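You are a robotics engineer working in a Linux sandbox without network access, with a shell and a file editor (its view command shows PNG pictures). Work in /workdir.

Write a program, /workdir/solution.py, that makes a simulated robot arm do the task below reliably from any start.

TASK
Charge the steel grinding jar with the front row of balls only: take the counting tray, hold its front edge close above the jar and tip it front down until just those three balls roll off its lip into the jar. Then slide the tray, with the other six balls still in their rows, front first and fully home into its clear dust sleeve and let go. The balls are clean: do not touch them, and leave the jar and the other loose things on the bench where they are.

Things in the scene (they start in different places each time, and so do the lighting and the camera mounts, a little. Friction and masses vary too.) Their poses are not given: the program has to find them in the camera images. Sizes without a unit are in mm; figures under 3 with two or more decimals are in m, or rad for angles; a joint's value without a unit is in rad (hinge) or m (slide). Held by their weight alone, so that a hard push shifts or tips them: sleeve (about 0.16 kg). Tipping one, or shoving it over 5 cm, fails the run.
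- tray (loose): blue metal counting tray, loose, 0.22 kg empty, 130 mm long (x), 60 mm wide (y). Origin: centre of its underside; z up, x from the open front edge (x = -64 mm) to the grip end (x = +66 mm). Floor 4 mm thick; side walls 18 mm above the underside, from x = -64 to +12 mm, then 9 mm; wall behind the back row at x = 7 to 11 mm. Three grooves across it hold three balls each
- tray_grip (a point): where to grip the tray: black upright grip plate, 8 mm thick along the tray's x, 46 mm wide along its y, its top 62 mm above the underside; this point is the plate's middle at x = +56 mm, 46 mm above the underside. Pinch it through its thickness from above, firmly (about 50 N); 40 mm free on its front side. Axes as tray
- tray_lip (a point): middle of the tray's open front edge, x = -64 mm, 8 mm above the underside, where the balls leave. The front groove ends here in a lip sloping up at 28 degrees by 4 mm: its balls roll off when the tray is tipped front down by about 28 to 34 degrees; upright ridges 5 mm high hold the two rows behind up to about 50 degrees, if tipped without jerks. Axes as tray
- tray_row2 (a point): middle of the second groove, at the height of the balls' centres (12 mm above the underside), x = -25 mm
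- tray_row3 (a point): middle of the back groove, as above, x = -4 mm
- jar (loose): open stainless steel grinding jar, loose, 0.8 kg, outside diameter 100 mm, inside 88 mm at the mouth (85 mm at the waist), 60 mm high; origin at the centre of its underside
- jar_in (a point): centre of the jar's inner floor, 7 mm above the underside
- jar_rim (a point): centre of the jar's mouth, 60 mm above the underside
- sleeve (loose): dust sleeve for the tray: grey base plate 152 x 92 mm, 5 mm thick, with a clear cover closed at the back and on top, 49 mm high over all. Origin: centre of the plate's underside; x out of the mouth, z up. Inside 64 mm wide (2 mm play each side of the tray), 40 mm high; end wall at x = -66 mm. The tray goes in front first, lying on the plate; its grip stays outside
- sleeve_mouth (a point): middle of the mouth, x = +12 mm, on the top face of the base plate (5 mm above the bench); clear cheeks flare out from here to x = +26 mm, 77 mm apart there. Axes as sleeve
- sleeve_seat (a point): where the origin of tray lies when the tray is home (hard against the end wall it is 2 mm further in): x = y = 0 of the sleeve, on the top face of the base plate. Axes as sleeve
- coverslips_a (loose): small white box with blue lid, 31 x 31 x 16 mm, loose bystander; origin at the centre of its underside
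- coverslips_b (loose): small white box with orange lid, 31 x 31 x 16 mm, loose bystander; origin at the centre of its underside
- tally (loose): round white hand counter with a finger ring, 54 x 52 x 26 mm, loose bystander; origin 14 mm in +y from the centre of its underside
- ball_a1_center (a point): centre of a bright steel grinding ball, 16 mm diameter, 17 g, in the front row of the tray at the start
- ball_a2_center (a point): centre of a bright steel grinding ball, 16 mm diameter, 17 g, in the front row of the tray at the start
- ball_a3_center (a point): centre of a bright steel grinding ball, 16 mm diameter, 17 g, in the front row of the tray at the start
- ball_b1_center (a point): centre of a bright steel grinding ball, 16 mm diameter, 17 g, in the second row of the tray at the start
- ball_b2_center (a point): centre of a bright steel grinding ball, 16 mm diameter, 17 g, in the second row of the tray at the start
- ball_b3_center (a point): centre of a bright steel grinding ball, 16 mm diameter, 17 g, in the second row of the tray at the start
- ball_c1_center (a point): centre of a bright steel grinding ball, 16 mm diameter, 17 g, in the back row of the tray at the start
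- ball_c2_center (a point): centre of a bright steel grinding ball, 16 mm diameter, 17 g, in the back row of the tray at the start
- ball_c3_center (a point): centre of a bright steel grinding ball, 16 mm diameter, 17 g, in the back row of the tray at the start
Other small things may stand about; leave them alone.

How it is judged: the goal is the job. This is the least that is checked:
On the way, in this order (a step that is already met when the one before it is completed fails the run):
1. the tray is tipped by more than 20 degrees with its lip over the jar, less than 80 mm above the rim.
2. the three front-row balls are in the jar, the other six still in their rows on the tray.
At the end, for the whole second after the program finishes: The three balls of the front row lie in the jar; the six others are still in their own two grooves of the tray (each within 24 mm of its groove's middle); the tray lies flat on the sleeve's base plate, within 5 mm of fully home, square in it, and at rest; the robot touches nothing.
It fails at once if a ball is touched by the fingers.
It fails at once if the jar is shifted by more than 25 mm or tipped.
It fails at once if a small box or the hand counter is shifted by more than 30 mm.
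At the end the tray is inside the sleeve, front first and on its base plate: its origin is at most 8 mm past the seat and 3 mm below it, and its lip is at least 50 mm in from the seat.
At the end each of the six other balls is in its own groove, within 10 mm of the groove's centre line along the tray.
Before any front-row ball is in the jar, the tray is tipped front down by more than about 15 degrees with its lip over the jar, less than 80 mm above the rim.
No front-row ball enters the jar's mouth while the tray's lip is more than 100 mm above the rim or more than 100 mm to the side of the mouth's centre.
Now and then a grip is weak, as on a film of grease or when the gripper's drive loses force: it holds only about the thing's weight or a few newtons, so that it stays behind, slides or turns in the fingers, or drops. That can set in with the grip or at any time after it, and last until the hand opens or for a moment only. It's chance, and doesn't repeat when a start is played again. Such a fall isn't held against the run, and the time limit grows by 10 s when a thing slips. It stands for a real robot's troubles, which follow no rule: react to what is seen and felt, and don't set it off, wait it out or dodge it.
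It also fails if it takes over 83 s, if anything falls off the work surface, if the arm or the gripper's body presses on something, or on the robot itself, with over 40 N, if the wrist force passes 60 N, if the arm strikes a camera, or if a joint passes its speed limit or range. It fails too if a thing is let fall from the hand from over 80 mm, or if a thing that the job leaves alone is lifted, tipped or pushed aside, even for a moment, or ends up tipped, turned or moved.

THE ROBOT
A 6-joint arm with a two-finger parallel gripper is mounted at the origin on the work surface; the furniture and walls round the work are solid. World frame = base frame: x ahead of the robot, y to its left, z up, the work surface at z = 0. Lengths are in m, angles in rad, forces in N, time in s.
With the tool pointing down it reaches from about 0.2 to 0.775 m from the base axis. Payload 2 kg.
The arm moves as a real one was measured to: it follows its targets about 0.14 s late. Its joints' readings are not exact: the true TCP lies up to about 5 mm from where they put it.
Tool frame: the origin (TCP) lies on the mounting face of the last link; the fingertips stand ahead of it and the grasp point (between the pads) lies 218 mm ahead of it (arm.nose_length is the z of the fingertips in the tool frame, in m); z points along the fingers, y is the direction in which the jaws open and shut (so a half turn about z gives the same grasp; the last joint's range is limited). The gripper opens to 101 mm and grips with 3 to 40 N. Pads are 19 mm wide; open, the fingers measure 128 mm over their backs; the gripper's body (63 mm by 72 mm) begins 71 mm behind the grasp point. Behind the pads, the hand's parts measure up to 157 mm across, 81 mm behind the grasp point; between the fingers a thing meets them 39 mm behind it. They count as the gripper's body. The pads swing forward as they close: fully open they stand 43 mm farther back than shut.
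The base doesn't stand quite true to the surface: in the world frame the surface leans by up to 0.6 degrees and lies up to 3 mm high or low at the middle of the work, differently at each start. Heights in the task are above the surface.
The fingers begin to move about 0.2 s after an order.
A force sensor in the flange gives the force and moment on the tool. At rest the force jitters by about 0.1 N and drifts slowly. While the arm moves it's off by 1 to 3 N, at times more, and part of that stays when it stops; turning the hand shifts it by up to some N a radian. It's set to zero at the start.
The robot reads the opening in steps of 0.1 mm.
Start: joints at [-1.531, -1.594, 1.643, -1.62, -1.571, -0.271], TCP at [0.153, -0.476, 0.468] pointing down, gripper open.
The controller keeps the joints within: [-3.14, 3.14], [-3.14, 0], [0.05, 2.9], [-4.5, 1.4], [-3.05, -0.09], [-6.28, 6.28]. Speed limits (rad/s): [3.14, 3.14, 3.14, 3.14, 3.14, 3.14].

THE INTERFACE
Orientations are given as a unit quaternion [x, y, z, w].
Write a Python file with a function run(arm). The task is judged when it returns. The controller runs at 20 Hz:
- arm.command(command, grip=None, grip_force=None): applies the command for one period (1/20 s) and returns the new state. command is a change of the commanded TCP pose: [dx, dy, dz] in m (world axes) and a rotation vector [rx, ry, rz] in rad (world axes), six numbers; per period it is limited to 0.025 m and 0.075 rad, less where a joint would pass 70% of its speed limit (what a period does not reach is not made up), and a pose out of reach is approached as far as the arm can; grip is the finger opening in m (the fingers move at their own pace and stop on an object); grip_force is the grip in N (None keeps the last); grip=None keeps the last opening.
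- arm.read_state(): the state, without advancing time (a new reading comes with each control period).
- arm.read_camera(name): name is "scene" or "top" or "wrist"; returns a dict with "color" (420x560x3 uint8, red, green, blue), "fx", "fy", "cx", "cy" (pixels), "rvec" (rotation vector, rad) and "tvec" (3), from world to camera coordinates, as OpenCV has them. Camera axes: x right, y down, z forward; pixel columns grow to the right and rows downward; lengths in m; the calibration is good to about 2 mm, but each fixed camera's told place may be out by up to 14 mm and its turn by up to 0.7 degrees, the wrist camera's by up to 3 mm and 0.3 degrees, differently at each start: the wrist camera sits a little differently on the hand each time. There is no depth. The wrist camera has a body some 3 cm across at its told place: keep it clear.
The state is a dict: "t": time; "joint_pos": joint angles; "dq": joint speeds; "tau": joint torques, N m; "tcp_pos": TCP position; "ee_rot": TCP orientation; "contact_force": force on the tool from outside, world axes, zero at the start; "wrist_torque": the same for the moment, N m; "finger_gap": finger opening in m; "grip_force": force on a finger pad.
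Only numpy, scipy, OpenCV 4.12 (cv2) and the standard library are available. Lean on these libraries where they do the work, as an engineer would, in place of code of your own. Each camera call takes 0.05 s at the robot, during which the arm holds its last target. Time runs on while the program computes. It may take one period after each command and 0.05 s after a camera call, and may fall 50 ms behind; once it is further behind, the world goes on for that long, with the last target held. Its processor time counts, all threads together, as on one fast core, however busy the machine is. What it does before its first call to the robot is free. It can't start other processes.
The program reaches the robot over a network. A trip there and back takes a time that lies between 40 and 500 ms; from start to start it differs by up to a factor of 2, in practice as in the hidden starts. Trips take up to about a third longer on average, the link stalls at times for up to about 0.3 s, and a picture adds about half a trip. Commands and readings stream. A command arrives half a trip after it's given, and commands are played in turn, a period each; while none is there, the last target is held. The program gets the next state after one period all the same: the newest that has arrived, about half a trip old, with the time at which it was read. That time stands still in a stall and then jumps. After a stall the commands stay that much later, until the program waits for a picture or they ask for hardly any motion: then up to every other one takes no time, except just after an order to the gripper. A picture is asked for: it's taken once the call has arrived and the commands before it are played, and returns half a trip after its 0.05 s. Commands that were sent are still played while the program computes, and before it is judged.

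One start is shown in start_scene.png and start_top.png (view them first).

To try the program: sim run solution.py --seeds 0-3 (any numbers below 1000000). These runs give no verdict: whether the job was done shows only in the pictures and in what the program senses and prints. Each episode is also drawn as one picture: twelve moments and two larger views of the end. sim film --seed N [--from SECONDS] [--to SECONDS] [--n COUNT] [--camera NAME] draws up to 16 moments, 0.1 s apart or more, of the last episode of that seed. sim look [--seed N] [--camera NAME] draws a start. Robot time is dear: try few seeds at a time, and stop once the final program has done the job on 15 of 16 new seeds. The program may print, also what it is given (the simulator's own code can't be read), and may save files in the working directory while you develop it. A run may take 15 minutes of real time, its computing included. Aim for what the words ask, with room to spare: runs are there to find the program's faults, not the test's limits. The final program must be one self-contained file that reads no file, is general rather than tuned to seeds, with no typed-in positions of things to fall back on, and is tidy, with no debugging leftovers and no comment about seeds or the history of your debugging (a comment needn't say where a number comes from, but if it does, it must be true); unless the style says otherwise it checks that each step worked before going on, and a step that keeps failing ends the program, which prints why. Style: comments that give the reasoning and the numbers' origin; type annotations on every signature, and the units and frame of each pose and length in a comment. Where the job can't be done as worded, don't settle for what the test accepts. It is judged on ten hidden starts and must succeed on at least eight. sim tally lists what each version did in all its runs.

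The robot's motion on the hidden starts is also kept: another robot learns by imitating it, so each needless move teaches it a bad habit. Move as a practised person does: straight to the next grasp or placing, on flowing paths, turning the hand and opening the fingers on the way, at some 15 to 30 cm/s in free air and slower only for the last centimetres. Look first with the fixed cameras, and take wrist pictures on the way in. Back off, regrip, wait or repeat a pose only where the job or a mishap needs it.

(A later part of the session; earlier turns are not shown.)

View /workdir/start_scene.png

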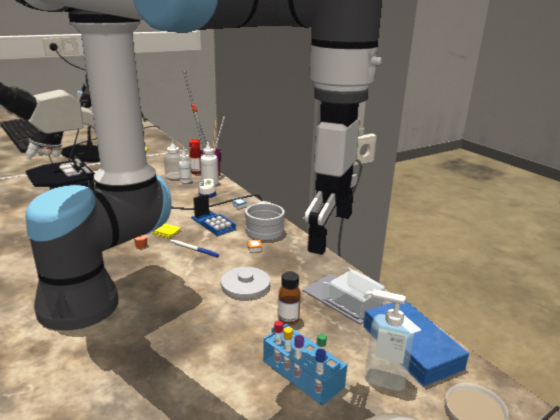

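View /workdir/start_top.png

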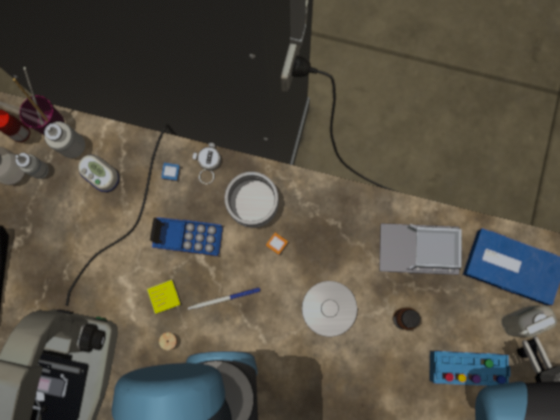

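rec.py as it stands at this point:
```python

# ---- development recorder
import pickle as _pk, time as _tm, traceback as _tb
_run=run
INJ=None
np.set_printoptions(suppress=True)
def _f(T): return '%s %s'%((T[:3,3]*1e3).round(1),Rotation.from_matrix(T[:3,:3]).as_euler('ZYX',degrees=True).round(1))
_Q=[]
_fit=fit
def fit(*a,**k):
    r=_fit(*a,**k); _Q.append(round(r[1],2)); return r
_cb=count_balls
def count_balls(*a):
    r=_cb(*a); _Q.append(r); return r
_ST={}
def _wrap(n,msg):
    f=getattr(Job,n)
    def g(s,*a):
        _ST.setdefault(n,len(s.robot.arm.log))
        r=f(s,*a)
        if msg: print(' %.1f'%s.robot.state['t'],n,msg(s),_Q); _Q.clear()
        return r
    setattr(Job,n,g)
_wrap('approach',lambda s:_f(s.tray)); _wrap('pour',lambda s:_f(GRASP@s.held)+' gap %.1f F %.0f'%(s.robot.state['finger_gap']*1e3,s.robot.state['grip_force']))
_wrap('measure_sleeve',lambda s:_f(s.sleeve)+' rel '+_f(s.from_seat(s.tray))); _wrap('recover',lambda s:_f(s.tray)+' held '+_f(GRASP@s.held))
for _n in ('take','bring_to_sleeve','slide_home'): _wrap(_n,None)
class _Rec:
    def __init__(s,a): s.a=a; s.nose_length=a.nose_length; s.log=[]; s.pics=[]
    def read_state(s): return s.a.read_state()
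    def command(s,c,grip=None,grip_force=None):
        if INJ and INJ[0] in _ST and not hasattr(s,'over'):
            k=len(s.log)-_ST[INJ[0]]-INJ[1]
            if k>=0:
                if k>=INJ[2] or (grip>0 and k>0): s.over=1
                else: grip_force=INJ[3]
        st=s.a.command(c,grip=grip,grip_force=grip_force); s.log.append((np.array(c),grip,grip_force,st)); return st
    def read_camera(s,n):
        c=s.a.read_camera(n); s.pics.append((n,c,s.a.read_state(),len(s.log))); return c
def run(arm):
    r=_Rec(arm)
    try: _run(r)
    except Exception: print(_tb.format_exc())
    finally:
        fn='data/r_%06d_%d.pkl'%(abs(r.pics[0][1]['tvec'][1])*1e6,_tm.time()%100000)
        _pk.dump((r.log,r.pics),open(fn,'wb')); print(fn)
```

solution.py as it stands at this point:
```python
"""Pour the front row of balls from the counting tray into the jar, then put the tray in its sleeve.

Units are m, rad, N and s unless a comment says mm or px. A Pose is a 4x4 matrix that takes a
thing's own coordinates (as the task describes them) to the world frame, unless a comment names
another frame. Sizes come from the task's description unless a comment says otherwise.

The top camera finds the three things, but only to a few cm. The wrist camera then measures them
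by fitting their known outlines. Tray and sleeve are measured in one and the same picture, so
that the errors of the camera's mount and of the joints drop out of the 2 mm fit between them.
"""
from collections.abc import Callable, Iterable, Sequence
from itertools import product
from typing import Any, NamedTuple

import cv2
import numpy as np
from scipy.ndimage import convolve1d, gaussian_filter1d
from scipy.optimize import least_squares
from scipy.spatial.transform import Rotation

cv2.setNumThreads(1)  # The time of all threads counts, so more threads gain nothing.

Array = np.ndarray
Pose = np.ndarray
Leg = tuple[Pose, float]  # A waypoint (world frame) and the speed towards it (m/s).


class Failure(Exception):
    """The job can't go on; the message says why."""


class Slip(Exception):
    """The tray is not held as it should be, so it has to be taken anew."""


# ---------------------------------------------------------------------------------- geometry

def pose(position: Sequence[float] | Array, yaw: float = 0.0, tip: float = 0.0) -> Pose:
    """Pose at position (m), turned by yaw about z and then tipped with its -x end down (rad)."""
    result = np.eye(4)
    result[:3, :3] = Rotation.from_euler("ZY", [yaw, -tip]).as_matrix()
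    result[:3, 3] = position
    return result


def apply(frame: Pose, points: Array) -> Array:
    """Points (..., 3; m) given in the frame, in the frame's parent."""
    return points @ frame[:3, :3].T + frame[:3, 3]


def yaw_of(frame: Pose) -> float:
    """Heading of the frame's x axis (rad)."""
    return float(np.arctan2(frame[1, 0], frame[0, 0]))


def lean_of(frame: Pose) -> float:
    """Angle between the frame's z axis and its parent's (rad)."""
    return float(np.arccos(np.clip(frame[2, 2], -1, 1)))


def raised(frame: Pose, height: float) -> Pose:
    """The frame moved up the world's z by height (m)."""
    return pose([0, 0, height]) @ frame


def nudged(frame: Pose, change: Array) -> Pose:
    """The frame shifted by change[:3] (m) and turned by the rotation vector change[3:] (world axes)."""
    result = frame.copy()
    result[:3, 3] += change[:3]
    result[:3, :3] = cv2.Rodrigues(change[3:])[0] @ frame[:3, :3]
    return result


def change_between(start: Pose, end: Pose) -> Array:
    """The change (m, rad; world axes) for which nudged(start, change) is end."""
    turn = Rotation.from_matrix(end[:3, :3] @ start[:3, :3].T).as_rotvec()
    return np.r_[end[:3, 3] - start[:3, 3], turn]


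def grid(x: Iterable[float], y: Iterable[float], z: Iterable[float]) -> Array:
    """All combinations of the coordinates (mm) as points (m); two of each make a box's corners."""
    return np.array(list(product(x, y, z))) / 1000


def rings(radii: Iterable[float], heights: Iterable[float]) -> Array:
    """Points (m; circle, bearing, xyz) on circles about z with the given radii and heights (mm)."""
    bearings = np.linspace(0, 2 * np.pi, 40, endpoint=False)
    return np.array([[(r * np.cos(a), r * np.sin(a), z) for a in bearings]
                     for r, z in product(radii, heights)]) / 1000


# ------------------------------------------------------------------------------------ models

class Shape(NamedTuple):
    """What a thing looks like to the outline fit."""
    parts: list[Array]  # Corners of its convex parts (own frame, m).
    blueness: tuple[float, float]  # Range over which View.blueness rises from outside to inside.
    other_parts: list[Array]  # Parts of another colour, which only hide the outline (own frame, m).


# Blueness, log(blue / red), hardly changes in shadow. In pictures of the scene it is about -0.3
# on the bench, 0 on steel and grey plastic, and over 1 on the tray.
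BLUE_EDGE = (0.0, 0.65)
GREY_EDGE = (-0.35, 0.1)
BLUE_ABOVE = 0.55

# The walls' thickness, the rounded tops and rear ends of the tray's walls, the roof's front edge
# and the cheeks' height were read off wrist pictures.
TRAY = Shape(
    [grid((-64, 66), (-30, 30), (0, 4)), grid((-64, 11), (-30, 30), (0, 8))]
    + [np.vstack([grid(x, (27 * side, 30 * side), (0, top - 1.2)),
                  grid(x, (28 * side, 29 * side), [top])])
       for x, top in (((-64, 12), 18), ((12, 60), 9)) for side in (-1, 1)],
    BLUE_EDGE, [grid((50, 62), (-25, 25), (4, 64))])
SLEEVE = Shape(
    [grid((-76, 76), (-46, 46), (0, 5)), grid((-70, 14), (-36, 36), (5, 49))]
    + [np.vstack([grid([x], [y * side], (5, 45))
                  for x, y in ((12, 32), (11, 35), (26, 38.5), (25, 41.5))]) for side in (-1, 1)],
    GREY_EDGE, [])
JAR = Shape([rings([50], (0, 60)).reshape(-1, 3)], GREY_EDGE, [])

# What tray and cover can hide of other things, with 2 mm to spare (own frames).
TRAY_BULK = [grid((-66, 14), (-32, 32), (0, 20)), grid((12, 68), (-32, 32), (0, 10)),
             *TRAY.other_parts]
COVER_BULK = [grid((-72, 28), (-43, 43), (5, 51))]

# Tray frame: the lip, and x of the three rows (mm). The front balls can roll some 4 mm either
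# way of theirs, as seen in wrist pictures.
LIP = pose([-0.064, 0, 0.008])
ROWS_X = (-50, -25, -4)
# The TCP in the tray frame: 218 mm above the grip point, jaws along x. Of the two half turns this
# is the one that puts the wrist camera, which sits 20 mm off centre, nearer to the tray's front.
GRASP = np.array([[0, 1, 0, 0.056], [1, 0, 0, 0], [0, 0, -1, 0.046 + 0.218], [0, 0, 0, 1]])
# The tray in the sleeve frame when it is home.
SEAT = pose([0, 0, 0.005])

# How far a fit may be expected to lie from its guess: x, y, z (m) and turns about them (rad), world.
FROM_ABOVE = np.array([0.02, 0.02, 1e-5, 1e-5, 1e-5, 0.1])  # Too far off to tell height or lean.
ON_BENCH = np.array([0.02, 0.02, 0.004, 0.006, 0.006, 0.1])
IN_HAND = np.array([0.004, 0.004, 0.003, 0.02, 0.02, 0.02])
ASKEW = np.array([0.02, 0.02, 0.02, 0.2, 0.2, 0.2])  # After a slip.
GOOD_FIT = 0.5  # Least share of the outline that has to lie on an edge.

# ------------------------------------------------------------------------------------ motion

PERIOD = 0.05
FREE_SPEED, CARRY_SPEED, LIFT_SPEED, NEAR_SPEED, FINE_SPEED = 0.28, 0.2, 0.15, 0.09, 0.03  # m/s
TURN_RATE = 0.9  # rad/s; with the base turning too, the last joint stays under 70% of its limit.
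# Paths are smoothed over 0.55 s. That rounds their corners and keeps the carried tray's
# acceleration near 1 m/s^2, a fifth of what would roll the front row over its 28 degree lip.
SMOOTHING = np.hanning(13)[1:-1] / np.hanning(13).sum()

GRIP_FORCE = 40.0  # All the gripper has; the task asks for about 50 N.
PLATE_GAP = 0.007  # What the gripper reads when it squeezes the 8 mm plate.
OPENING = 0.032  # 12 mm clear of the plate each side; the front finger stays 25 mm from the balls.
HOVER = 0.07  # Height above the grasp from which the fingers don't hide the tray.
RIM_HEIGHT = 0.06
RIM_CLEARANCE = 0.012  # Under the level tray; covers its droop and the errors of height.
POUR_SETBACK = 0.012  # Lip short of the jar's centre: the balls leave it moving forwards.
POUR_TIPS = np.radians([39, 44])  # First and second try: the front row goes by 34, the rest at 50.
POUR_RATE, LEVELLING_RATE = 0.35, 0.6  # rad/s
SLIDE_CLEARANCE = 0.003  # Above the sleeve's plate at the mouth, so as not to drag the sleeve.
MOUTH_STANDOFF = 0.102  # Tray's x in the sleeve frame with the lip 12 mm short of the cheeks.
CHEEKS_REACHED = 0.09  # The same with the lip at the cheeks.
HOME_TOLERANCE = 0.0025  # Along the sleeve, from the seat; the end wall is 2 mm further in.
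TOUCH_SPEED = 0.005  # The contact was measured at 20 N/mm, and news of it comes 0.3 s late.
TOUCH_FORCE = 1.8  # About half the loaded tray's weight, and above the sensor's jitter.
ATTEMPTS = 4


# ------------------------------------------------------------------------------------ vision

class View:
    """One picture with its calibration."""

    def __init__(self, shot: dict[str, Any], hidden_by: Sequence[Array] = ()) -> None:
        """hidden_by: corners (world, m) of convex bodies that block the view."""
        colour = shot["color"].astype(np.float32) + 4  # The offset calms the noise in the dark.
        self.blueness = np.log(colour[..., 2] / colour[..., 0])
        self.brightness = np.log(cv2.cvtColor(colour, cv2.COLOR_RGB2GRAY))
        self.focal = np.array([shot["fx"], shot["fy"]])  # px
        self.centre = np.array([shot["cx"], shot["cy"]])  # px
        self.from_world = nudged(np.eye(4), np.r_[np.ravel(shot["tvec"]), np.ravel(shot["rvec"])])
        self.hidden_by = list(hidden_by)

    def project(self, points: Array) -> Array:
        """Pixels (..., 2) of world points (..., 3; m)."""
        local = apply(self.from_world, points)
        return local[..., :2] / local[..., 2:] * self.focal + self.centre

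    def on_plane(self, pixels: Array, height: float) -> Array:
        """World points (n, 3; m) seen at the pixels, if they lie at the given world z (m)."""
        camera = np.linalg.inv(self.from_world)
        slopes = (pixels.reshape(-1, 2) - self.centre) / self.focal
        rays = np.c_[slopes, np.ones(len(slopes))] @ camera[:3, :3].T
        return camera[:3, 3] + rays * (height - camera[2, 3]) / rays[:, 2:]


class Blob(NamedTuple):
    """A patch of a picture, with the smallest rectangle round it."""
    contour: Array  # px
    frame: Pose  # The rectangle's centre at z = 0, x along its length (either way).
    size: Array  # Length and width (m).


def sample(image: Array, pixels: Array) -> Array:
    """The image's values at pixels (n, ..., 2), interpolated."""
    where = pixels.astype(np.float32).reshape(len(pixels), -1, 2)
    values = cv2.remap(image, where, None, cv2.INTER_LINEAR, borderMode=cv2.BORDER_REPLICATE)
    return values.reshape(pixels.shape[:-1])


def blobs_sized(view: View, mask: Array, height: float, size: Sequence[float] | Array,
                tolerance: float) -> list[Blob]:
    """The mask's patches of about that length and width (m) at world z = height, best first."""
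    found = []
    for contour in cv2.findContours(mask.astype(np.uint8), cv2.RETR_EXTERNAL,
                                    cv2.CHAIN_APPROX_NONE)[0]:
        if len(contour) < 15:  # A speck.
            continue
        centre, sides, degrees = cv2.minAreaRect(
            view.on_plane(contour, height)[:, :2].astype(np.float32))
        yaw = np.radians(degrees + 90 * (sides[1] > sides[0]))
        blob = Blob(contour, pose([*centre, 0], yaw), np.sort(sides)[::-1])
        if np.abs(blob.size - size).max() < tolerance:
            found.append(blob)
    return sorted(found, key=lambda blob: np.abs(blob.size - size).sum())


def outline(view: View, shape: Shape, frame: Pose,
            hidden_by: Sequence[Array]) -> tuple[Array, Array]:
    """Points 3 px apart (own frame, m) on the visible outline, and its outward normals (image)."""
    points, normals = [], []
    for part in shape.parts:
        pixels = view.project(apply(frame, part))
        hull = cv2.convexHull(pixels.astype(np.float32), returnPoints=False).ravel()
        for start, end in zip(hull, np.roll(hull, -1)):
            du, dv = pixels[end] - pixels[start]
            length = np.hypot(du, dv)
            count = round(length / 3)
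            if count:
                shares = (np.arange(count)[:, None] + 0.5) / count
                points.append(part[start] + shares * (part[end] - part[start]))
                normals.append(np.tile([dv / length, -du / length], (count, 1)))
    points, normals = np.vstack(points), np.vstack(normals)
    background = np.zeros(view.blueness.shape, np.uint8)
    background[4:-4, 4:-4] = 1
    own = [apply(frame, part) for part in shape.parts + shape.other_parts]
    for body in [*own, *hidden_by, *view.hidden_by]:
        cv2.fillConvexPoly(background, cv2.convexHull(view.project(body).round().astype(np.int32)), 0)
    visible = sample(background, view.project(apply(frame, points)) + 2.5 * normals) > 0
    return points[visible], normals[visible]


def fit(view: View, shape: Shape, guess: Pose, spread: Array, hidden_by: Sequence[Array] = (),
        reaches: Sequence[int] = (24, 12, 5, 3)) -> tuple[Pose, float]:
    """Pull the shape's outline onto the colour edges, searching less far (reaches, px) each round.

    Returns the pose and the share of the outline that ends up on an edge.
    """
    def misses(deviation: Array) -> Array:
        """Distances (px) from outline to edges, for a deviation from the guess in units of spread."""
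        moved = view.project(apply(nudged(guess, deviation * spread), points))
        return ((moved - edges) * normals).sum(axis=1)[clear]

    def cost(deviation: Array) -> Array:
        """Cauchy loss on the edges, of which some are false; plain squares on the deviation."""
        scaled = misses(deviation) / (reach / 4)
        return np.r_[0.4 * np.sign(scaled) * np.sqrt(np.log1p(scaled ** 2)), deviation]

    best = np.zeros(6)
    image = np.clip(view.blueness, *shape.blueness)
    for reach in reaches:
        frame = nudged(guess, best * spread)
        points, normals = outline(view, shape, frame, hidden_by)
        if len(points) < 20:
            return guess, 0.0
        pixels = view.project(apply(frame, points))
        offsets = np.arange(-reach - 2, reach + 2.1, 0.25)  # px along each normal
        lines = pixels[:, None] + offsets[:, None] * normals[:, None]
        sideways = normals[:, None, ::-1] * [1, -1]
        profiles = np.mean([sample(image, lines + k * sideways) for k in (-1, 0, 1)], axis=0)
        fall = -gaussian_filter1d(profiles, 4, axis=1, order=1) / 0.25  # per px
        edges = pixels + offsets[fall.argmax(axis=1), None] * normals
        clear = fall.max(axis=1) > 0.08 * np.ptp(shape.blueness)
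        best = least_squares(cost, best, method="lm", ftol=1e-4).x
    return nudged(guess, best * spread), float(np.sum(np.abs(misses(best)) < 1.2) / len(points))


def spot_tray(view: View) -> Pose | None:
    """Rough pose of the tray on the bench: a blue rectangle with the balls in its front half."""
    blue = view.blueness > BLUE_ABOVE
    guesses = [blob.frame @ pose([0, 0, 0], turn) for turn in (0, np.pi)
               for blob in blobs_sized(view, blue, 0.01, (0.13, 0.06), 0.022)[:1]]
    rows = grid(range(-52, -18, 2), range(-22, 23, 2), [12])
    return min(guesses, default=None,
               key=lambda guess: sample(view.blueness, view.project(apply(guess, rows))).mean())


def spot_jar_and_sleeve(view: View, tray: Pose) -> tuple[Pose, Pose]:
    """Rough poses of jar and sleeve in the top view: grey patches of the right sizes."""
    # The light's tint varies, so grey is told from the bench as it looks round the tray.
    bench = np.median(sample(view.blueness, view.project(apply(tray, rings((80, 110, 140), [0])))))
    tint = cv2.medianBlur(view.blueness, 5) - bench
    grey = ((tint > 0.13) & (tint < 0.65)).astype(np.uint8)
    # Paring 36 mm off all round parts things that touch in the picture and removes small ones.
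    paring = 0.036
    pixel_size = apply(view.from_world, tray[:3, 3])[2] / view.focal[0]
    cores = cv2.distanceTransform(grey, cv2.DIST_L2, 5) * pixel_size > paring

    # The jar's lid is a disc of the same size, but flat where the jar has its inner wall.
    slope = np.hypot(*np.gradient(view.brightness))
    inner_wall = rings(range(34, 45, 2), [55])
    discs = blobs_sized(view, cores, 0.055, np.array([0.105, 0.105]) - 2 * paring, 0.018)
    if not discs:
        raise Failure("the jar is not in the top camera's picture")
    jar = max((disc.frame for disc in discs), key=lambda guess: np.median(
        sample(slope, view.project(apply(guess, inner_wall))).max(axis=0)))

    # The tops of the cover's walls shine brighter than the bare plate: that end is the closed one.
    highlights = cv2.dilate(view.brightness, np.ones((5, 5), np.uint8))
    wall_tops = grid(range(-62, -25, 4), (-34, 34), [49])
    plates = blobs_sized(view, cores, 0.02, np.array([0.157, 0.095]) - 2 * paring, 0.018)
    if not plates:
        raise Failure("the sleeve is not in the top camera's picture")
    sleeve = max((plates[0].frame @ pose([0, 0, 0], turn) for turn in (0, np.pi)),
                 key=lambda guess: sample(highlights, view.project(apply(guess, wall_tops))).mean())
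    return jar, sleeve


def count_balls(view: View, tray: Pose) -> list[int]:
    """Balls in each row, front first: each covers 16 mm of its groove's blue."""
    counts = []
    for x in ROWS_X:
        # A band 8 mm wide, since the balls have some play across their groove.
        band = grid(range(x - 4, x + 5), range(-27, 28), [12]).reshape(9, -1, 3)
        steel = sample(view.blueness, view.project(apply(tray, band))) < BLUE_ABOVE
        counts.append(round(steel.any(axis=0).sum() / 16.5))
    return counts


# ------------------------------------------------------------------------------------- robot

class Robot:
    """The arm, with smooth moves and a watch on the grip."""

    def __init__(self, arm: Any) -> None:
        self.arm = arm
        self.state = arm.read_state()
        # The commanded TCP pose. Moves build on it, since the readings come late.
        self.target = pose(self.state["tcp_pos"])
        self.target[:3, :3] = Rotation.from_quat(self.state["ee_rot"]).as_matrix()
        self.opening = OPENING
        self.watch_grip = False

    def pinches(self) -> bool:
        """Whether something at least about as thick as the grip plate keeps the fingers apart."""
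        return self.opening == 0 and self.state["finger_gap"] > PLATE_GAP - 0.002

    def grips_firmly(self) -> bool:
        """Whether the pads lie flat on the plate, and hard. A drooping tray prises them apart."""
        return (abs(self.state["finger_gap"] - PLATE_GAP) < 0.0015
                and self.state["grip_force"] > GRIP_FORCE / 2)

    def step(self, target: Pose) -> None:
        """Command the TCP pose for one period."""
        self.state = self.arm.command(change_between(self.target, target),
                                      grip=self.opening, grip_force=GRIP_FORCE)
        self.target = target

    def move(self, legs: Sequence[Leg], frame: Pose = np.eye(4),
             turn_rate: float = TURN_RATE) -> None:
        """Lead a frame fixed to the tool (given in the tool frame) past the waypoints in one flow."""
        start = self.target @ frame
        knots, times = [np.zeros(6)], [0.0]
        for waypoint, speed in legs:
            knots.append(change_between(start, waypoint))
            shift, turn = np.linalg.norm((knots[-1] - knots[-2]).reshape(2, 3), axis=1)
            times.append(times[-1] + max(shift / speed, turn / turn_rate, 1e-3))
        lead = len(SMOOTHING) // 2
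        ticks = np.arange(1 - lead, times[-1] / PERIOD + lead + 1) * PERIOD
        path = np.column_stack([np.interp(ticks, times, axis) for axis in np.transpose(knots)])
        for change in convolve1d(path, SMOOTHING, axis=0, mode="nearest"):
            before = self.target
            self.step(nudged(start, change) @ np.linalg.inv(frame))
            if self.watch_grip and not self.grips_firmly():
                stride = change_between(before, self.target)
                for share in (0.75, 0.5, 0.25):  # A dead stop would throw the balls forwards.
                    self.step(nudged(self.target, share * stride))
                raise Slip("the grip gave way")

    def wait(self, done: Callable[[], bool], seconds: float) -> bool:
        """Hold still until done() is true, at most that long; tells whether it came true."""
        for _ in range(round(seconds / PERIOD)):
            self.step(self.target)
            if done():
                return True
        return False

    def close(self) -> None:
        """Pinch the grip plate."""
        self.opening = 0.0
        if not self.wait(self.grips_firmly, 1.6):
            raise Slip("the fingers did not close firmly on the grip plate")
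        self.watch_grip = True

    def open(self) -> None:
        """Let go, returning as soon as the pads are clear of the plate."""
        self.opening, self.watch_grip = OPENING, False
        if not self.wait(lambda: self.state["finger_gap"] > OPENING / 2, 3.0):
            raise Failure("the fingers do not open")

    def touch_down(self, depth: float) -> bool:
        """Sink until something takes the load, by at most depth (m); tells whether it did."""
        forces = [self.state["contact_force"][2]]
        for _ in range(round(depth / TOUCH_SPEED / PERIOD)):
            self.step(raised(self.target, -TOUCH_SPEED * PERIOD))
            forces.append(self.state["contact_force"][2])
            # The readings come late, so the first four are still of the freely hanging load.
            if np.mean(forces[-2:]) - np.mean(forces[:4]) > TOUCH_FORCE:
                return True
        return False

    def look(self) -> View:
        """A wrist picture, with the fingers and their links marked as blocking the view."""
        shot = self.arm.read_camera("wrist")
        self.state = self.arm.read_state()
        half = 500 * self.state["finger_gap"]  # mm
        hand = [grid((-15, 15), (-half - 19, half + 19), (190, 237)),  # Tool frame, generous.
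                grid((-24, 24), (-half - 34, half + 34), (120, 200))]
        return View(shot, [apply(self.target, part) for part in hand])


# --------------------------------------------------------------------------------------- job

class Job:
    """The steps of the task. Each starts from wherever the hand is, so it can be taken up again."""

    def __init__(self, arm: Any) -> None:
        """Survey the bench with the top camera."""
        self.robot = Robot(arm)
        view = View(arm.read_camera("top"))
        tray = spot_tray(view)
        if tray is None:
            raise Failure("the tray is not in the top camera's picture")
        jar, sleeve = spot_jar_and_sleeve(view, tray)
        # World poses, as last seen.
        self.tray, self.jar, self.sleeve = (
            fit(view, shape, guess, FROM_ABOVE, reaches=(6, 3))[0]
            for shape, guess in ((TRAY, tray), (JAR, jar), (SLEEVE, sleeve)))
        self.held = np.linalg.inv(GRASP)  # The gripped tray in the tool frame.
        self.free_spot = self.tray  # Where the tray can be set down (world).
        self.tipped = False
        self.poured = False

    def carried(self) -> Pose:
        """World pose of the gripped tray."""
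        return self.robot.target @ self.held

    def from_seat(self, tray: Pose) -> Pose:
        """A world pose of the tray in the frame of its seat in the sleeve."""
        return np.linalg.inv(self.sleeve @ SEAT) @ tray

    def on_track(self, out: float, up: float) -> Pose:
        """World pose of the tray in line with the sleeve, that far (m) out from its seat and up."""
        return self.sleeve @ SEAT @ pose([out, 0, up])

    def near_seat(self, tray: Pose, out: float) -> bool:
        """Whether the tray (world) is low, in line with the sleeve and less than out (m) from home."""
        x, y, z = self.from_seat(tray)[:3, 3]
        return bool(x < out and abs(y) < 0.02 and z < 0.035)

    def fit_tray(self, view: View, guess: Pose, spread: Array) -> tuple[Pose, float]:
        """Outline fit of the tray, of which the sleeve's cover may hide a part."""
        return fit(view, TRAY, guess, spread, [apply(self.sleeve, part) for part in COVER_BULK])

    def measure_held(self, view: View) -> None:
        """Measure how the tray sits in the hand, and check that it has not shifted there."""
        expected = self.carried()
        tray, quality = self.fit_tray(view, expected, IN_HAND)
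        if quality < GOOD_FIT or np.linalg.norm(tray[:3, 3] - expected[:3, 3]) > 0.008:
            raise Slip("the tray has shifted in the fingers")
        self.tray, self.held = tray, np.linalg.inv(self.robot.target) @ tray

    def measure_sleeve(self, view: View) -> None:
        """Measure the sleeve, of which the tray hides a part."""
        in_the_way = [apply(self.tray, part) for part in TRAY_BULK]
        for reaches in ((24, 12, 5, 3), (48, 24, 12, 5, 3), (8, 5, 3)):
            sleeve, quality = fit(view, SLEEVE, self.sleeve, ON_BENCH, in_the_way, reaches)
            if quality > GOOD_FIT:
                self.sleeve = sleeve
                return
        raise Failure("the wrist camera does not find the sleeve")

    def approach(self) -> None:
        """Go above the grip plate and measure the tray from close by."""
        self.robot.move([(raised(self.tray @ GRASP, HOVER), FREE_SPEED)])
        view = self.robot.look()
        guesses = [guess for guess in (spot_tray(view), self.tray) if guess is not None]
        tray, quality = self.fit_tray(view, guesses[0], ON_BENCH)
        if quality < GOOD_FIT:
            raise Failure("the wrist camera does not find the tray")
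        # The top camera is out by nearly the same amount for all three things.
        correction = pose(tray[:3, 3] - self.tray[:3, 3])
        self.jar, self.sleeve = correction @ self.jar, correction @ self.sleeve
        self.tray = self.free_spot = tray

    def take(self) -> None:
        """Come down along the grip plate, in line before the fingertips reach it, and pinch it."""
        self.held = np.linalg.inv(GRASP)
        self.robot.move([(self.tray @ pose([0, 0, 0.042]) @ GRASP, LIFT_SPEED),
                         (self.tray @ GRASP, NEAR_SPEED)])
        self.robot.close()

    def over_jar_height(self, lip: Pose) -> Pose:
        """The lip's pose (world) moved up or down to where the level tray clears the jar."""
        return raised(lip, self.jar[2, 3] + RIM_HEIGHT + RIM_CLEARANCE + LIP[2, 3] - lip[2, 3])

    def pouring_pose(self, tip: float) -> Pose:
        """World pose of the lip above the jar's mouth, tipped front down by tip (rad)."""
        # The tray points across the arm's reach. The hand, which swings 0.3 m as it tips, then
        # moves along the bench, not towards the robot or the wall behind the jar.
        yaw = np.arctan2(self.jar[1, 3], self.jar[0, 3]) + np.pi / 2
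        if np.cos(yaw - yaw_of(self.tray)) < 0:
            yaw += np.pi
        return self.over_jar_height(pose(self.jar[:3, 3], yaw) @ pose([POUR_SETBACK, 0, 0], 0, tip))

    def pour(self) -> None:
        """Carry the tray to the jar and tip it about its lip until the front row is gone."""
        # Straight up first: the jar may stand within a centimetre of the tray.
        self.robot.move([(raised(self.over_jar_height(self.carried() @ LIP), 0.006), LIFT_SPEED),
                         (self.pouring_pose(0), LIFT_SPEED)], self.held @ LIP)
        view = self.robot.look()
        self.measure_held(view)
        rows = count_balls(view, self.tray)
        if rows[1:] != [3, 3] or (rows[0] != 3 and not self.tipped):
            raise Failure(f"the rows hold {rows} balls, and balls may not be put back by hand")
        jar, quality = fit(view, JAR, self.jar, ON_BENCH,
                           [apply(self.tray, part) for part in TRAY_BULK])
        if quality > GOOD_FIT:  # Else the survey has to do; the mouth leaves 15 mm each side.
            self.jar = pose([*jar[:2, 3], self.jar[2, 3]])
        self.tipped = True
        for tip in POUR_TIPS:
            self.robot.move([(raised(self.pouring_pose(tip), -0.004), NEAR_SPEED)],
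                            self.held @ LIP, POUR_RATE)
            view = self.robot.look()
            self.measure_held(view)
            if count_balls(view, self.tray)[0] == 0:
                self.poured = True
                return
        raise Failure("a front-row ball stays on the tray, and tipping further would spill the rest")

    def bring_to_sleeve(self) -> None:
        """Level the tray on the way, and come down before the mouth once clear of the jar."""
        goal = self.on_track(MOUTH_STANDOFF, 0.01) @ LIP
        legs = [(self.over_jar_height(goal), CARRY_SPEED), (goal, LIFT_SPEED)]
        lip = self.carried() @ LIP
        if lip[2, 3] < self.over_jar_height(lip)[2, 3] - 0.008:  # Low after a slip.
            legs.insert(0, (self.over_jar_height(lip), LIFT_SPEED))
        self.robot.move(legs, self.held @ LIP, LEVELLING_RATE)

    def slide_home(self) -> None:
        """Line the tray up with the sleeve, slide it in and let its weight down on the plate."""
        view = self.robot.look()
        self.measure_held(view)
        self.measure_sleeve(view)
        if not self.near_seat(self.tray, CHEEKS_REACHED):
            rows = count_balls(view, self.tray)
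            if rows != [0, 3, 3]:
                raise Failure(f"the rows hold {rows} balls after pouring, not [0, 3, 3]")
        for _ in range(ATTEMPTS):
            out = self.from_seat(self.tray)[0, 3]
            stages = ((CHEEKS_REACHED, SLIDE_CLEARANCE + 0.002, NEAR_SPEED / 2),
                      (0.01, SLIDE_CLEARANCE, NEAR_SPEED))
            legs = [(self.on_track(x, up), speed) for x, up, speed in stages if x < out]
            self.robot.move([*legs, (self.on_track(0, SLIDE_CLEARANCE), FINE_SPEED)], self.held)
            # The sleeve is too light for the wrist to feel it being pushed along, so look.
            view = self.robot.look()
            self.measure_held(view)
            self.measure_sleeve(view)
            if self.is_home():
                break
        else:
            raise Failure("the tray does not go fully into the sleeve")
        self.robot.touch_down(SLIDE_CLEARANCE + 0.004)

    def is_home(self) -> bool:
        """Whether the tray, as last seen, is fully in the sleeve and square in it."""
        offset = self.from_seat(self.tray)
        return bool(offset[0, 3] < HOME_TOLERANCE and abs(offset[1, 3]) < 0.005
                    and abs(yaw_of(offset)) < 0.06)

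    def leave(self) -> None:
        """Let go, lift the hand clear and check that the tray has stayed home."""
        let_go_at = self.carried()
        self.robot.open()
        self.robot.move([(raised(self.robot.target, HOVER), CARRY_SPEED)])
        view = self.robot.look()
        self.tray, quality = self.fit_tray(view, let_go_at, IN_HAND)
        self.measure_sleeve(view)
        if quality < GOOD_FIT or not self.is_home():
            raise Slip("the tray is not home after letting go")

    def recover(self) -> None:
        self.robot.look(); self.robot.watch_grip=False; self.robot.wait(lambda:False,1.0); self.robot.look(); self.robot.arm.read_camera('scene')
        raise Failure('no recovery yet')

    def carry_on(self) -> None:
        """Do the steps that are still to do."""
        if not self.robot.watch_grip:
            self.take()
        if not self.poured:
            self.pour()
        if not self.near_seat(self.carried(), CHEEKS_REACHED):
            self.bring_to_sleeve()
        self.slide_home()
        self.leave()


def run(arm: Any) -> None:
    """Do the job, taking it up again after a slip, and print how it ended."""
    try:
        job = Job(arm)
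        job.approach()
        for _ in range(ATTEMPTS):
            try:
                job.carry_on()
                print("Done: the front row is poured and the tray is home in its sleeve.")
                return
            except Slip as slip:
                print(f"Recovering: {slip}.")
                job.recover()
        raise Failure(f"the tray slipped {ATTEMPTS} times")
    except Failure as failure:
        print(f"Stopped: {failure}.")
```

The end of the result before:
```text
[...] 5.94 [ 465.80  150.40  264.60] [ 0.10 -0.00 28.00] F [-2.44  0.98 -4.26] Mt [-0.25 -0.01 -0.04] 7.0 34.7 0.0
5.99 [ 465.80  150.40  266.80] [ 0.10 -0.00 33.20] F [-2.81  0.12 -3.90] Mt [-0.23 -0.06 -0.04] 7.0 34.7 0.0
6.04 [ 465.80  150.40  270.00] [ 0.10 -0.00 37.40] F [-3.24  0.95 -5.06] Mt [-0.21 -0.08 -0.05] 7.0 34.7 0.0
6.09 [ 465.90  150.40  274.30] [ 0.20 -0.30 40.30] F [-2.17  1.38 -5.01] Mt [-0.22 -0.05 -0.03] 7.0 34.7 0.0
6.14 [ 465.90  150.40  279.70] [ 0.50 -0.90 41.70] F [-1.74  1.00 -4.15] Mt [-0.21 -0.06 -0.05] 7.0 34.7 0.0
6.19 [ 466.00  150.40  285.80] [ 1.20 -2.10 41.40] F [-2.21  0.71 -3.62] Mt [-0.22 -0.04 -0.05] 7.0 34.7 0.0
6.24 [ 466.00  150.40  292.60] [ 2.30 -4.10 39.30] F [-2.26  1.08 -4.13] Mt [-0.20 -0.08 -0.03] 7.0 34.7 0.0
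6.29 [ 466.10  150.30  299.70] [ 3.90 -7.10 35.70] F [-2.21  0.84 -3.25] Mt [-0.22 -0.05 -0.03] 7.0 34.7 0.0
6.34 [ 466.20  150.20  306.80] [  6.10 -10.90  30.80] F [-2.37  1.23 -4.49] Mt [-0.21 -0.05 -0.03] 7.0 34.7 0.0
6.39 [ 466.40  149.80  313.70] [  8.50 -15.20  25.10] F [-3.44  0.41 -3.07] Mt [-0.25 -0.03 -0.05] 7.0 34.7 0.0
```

```bash
cd /workdir; cat > ed.py <<'E'
class Ed:
    def __init__(s,f='solution.py'): s.f=f; s.s=open(f).read()
    def r(s,a,b):
        assert s.s.count(a)==1,(s.s.count(a),a); s.s=s.s.replace(a,b)
    def between(s,a,b,new):
        i=s.s.index(a); j=s.s.index(b,i); s.s=s.s[:i]+new+s.s[j:]
    def w(s): open(s.f,'w').write(s.s)
E
python3 - <<'E'
from ed import Ed
e=Ed()
e.r('''    def __init__(self, shot: dict[str, Any], hidden_by: Sequence[Array] = ()) -> None:
        """hidden_by: corners (world, m) of convex bodies that block the view."""
''','''    def __init__(self, shot: dict[str, Any]) -> None:
''')
e.r("self.hidden_by = list(hidden_by)","self.hidden_by: list[Array] = []  # Corners (world, m) of convex bodies that block the view.")
e.r('''        cv2.fillConvexPoly(background, cv2.convexHull(view.project(body).round().astype(np.int32)), 0)
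''','''        if apply(view.from_world, body)[:, 2].min() > 0.03:  # What is behind the lens hides nothing.
            corners = view.project(body).round().astype(np.int32)
            cv2.fillConvexPoly(background, cv2.convexHull(corners), 0)
''')
e.between("        # The commanded TCP pose.","        self.opening = OPENING",'''        reading = pose(self.state["tcp_pos"])
        reading[:3, :3] = Rotation.from_quat(self.state["ee_rot"]).as_matrix()
        # The commanded TCP pose (world). Moves build on it, since the readings come late.
        self.target = reading @ HAND_TWIST
        # The TCP in the wrist camera's frame, found while the arm still stands. With it each later
        # picture tells where the hand was (seen_from, world), which may be some mm short of target.
        self.camera_mount = View(arm.read_camera("wrist")).from_world @ reading
        self.seen_from = self.target
''')
e.r("PERIOD = 0.05\n","""PERIOD = 0.05
# The true tool frame in the one the joints report: matching the bench's pattern between wrist
# pictures showed this arm's hand turned by about 1 degree, which is 2 mm over the sleeve's length.
HAND_TWIST = pose([0, 0, 0], -0.018)
""")
e.between("    def touch_down(","# ------------------------------------------------------------------------------------"+"--- job",'''    def touch_down(self, depth: float) -> None:
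        """Sink until something takes the load, by at most depth (m)."""
        floor = self.target[2, 3] - depth
        forces = [self.state["contact_force"][2]]
        fresh = True
        while self.target[2, 3] > floor:
            read_at = self.state["t"]
            self.step(raised(self.target, -TOUCH_SPEED * PERIOD if fresh else 0))
            fresh = self.state["t"] > read_at  # Don't sink blindly while the link stalls.
            forces.append(self.state["contact_force"][2])
            # The readings come late, so the first four are still of the freely hanging load.
            if np.mean(forces[-2:]) - np.mean(forces[:4]) > TOUCH_FORCE:
                overshoot = self.state["tcp_pos"][2] - self.target[2, 3]
                self.step(raised(self.target, overshoot / 2))
                return

    def look(self) -> View:
        """A wrist picture, with the fingers and their links marked as blocking the view."""
        view = View(self.arm.read_camera("wrist"))
        self.state = self.arm.read_state()
        self.seen_from = np.linalg.inv(view.from_world) @ self.camera_mount @ HAND_TWIST
        view.from_world = self.camera_mount @ np.linalg.inv(self.seen_from)
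        half = 500 * self.state["finger_gap"]  # mm
        hand = [grid((-15, 15), (-half - 19, half + 19), (190, 237)),  # Tool frame, generous.
                grid((-24, 24), (-half - 34, half + 34), (120, 200))]
        view.hidden_by = [apply(self.seen_from, part) for part in hand]
        return view


''')
e.r("TOUCH_SPEED = 0.005  # The contact was measured at 20 N/mm, and news of it comes 0.3 s late.","TOUCH_SPEED = 0.003  # The contact was measured at 25 N/mm, and news of it comes 0.3 s late.")
e.r("TOUCH_FORCE = 1.8","TOUCH_FORCE = 1.6")
e.r("SLIDE_CLEARANCE = 0.003  # Above the sleeve's plate at the mouth,","SLIDE_CLEARANCE = 0.004  # Above the sleeve's plate,")
e.r("expected = self.carried()","expected = self.robot.seen_from @ self.held")
e.r("tray, np.linalg.inv(self.robot.target) @ tray","tray, np.linalg.inv(self.robot.seen_from) @ tray")
e.r("self.robot.touch_down(SLIDE_CLEARANCE + 0.004)","self.robot.touch_down(SLIDE_CLEARANCE + 0.003)")
e.between("    def recover(","    def carry_on",'''    def recover(self) -> None:
        """After a slip keep the tray if it is held well again, else get ready to take it anew."""
        robot = self.robot
        robot.watch_grip = False
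        view = robot.look()
        if robot.pinches():
            tray, quality = self.fit_tray(view, robot.seen_from @ self.held, ASKEW, WIDE_SEARCH)
            if quality > GOOD_FIT:
                self.held = np.linalg.inv(robot.seen_from) @ tray
                # The pads cover the plate's top 31 mm; two thirds of that still bear the tray.
                slide = np.linalg.norm(apply(GRASP @ self.held, GRIP_POINT) - GRIP_POINT)
                if robot.grips_firmly() and slide < 0.01 and lean_of(GRASP @ self.held) < 0.15:
                    robot.watch_grip = True
                    return
            self.set_down()
        robot.open()
        self.find_again()

    def set_down(self) -> None:
        """Put the badly held tray down: on the spot if it is low, else where there is room."""
        tray = self.carried()
        ground = self.free_spot[2, 3]
        grip = apply(tray, GRIP_POINT)
        # A loose tray droops, and swings level again as it lands, so lead it by its grip point.
        by_grip = np.linalg.inv(GRASP)
        by_grip[:3, 3] = apply(self.held, GRIP_POINT)
        spot = pose([*grip[:2], ground + GRIP_POINT[2]], yaw_of(self.robot.target @ by_grip))
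        legs = []
        if grip[2] - spot[2, 3] > 0.035:
            spot = self.free_spot @ pose(GRIP_POINT)
            legs.append((raised(spot, grip[2] - spot[2, 3]), CARRY_SPEED))
        self.robot.move([*legs, (raised(spot, SLIDE_CLEARANCE), NEAR_SPEED)], by_grip)

    def find_again(self) -> None:
        """Look down on the tray that has left the hand; it may lie flat or lean on something."""
        last = self.carried()
        flat = pose([*last[:2, 3], self.free_spot[2, 3]], yaw_of(last))
        # The fingertips first rise clear of the plate, which may still stand between them.
        clear = self.robot.target @ pose([0, 0, -0.035])
        lookout = raised(flat @ GRASP, max(HOVER, last[2, 3] - flat[2, 3] + 0.035))
        self.robot.move([(clear, LIFT_SPEED), (lookout, CARRY_SPEED)])
        view = self.robot.look()
        spotted = spot_tray(view)
        level = [flat] if spotted is None else [spotted, flat]
        leaning = [level[0] @ pose([0, 0, 0.065 * abs(np.sin(tip))], 0, tip) for tip in (0, -0.55, 0.55)]
        tray, quality = max((self.fit_tray(view, guess, ON_BENCH, WIDE_SEARCH) for guess in level),
                            key=lambda found: found[1])
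        if quality < 0.85:
            tray, quality = max((self.fit_tray(view, guess, ASKEW, WIDE_SEARCH)
                                 for guess in [*leaning, last]), key=lambda found: found[1])
        if quality < GOOD_FIT or lean_of(tray) > 0.75:
            raise Failure("the tray does not lie where and how it can be taken again")
        self.tray = tray

''')
e.r('''guess: Pose, spread: Array) -> tuple[Pose, float]:
        """Outline fit of the tray, of which the sleeve's cover may hide a part."""
        return fit(view, TRAY, guess, spread, [apply(self.sleeve, part) for part in COVER_BULK])''','''guess: Pose, spread: Array,
                 reaches: Sequence[int] = SEARCH) -> tuple[Pose, float]:
        """Outline fit of the tray, of which the sleeve's cover may hide a part."""
        return fit(view, TRAY, guess, spread, [apply(self.sleeve, COVER_BULK)], reaches)''')
e.r("COVER_BULK = [grid((-72, 28), (-43, 43), (5, 51))]","COVER_BULK = grid((-72, 28), (-43, 43), (5, 51))")
e.r("reaches: Sequence[int] = (24, 12, 5, 3))","reaches: Sequence[int] = SEARCH)")
e.r("((24, 12, 5, 3), (48, 24, 12, 5, 3), (8, 5, 3))","(SEARCH, WIDE_SEARCH, NARROW_SEARCH)")
e.r("reaches=(6, 3)","reaches=NARROW_SEARCH")
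e.r("GOOD_FIT = 0.5 ","""# How far edges are sought in a fit's successive rounds (px; about 0.6 mm each in a wrist picture).
NARROW_SEARCH, SEARCH, WIDE_SEARCH = (6, 3), (24, 12, 5, 3), (48, 32, 20, 10, 5, 3)
GOOD_FIT = 0.5 """)
e.r("ROWS_X = ","GRIP_POINT = np.array([0.056, 0, 0.046])\nROWS_X = ")
e.r("        goal = self.on_track(MOUTH_STANDOFF, 0.01) @ LIP","        self.free_spot = self.on_track(MOUTH_STANDOFF, 0)\n        goal = self.on_track(MOUTH_STANDOFF, 0.01) @ LIP")
e.w()
e=Ed('rec.py')
e.r("for _n in","_wrap('slide_home',lambda s:'let go at '+_f(s.from_seat(s.carried())))\nfor _n in"); e.r(",'slide_home'):","):"); e.w()
E
cat > inj.sh <<'E'
# usage: inj.sh seed "('stage',delay,duration,force)"
f=dev_$1.py; cat solution.py rec.py | sed "s/^INJ=None/INJ=$2/" > $f; sim run $f --seeds $1; rm $f
E
cat solution.py rec.py > dev.py; sim run dev.py --seeds 30-31; bash inj.sh 32 "('take',0,999,3)"; bash inj.sh 33 "('pour',2,999,3)";  bash inj.sh 34 "('pour',14,4,3)"; bash inj.sh 35 "('bring_to_sleeve',18,999,3)"
```

```text
seed 30: ran (19.91 s, 0.05 s of it while the program computed)
  peaks (forces smoothed over 0.04 s; joint_speed as a share of its limit): {'wrist_N': 5.16, 'joint_speed': 0.53}
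  printed:
     3.6 approach [413.3  62.4  -4.7] [93.3 -0.   0. ] [0.97, 1.0, 0.94, 0.9]
     10.0 pour [ 0.5 -0.6 -2.2] [-0.1  0.4  0.3] gap 7.0 F 35 [0.95, [3, 3, 3], 0.95, 0.98, [0, 3, 3]]
     12.6 measure_sleeve [ 375.9 -352.6   -4.3] [95.1 -0.   0. ] rel [103.   -2.2  11.1] [ 0.5 -0.2 -0. ] [1.0, 0.9]
     14.9 measure_sleeve [ 376.6 -352.3   -5.1] [95.  -0.1 -0. ] rel [0.5 1.  4.5] [0.1 0.  0.1] [[0, 3, 3], 1.0, 0.92]
     16.8 slide_home let go at [-0.1  0.8 -0.4] [0.1 0.1 0. ] []
     18.5 measure_sleeve [ 376.  -353.1   -5.2] [95.2 -0.1 -0. ] rel [ 0.1  0.9 -0.4] [0.1 0.1 0. ] [1.0, 0.96]
    Done: the front row is poured and the tray is home in its sleeve.
    data/r_391349_19457.pkl
seed 31: ran (19.84 s)
  peaks (forces smoothed over 0.04 s; joint_speed as a share of its limit): {'wrist_N': 8.06, 'joint_speed': 0.47}
  printed:
     3.7 approach [420.3  87.6  -2.4] [107.4   0.   -0. ] [0.97, 0.91, 0.91, 0.9]
     10.2 pour [ 3.3 -0.3 -0.7] [-0.5  0.3  0.4] gap 7.0 F 35 [0.99, [3, 3, 3], 0.88, 0.97, [0, 3, 3]]
     13.1 measure_sleeve [ 395.9 -348.1   -4.6] [84.2 -0.  -0.1] rel [99.4  2.3 13.3] [ 0.7 -0.1  0.2] [0.99, 0.83]
     15.4 measure_sleeve [ 396.9 -347.    -4.5] [84.4 -0.4 -0.2] rel [0.1 1.3 3.5] [-0.2  0.3  0.1] [[0, 3, 3], 0.98, 0.98]
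     16.9 slide_home let go at [-0.9  1.1 -0.3] [-0.2  0.4  0.1] []
     18.5 measure_sleeve [ 396.6 -347.7   -4.6] [84.5 -0.5 -0.2] rel [ 0.   1.1 -0.2] [-0.3  0.5  0.1] [1.0, 1.0]
    Done: the front row is poured and the tray is home in its sleeve.
    data/r_391357_19455.pkl
seed 30 drawn, picture: /workdir/pics/film_13_30.png
seed 31 drawn, picture: /workdir/pics/film_13_31.png
2 run
seed 32: ran (19.82 s)
  peaks (forces smoothed over 0.04 s; joint_speed as a share of its limit): {'wrist_N': 7.82, 'joint_speed': 0.53}
  printed:
     3.8 approach [407.4  73.7  -0.9] [82.2  0.   0. ] [1.0, 1.0, 0.83, 0.99]
     10.6 pour [0.4 0.3 0.3] [-0.3 -0.1  0.5] gap 7.0 F 35 [0.93, [3, 3, 3], 0.99, 0.97, [0, 3, 3]]
     13.0 measure_sleeve [ 387.5 -301.5   -0.5] [79. -0.  0.] rel [99.2 -0.3 10.1] [ 0.5 -0.2  0.1] [1.0, 0.89]
     15.2 measure_sleeve [ 388.5 -300.9   -1.3] [79.  -0.2  0. ] rel [-0.   1.4  4.4] [-0.1  0.1  0. ] [[0, 3, 3], 1.0, 1.0]
     16.9 slide_home let go at [-0.7  1.1  0.5] [-0.1  0.1 -0. ] []
     18.4 measure_sleeve [ 388.2 -301.3   -1. ] [78.9 -0.3  0. ] rel [0.  1.1 0.1] [-0.   0.2 -0. ] [1.0, 1.0]
    Done: the front row is poured and the tray is home in its sleeve.
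    data/r_391357_19488.pkl
seed 32 drawn, picture: /workdir/pics/film_14_32.png
1 run
seed 33: ran (25.17 s, 0.07 s of it while the program computed)
  peaks (forces smoothed over 0.04 s; joint_speed as a share of its limit): {'wrist_N': 11.28, 'joint_speed': 0.53}
  printed:
     3.8 approach [421.9  73.9  -4.1] [79.6 -0.   0. ] [1.0, 1.0, 0.84, 0.94]
    Recovering: the grip gave way.
     8.9 recover [421.4  74.9  -3.7] [79.4 -0.   0. ] held [ 5.  -0.3 -6.5] [-0.5 -3.9  1.1] [1.0, 0.96, 0.96]
     15.6 pour [ 0.8 -0.2 -1.4] [-0.3 -0.   0.3] gap 7.0 F 35 [0.93, [3, 3, 3], 0.97, 0.97, [0, 3, 3]]
     18.0 measure_sleeve [ 394.  -318.1   -3.8] [89.7 -0.   0. ] rel [100.    1.2  10.3] [ 0.2 -0.1  0. ] [1.0, 0.78]
     20.3 measure_sleeve [ 395.  -317.3   -4.3] [89.8 -0.2  0.3] rel [0.1 1.4 4.2] [-0.1  0.1 -0.2] [[0, 3, 3], 1.0, 0.96]
     22.1 slide_home let go at [-0.7  1.2 -0.3] [-0.1  0.1 -0.3] []
     23.8 measure_sleeve [ 394.7 -318.3   -4.3] [89.7 -0.2  0.4] rel [ 0.1  1.1 -0.4] [-0.   0.2 -0.4] [1.0, 1.0]
    Done: the front row is poured and the tray is home in its sleeve.
    data/r_391356_19531.pkl
seed 33 drawn, picture: /workdir/pics/film_15_33.png
1 run
seed 34: ran (14.78 s, 0.12 s of it while the program computed)
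  peaks (forces smoothed over 0.04 s; joint_speed as a share of its limit): {'wrist_N': 6.77, 'joint_speed': 0.52}
  printed:
     3.6 approach [400.5  97.1  -4.4] [95.7 -0.   0. ] [0.99, 1.0, 0.9, 0.94]
    Recovering: the grip gave way.
     9.6 recover [400.8  95.5  -5.2] [94.6  0.   0. ] held [ -0.3  -0.3 -11.2] [-0.2  1.1  0.4] [0.88, 0.82, 0.97]
    Stopped: the rows hold [0, 0, 0] balls, and balls may not be put back by hand.
    data/r_391353_19556.pkl
seed 34 drawn, picture: /workdir/pics/film_16_34.png
1 run
seed 35: ran (24.97 s, 0.07 s of it while the program computed)
  peaks (forces smoothed over 0.04 s; joint_speed as a share of its limit): {'wrist_N': 11.54, 'joint_speed': 0.47}
  printed:
     3.6 approach [448.6  59.8  -3.2] [108.  -0.   0.] [0.94, 1.0, 0.91, 0.91]
     9.9 pour [ 1.1 -0.3 -1.1] [-0.2  0.6  1.4] gap 7.0 F 35 [0.97, [3, 3, 3], 1.0, 0.99, [0, 3, 3]]
    Recovering: the grip gave way.
     15.0 recover [ 389.5 -243.3    1.2] [82.7  0.   0. ] held [ 3.7 -0.2 -5. ] [-0.4 -0.9  1.6] [1.0, 0.95, 0.96]
     18.4 measure_sleeve [ 379.9 -338.5   -4.6] [82.8 -0.   0. ] rel [98.1 -1.1  8.5] [0.1 0.1 0.9] [0.99, 0.88]
     20.7 measure_sleeve [ 380.3 -337.8   -5.9] [82.7 -0.2  0.1] rel [0.  0.8 5. ] [ 0.   0.2 -0.1] [[0, 3, 3], 1.0, 1.0]
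     22.0 slide_home let go at [-0.5  0.6  1.7] [ 0.   0.2 -0.1] []
     23.6 measure_sleeve [ 380.  -337.8   -6.2] [82.7 -0.3  0.1] rel [0.4 0.6 2. ] [ 0.2  0.3 -0.1] [1.0, 1.0]
    Done: the front row is poured and the tray is home in its sleeve.
    data/r_391350_19597.pkl
seed 35 drawn, picture: /workdir/pics/film_17_35.png
1 run
```

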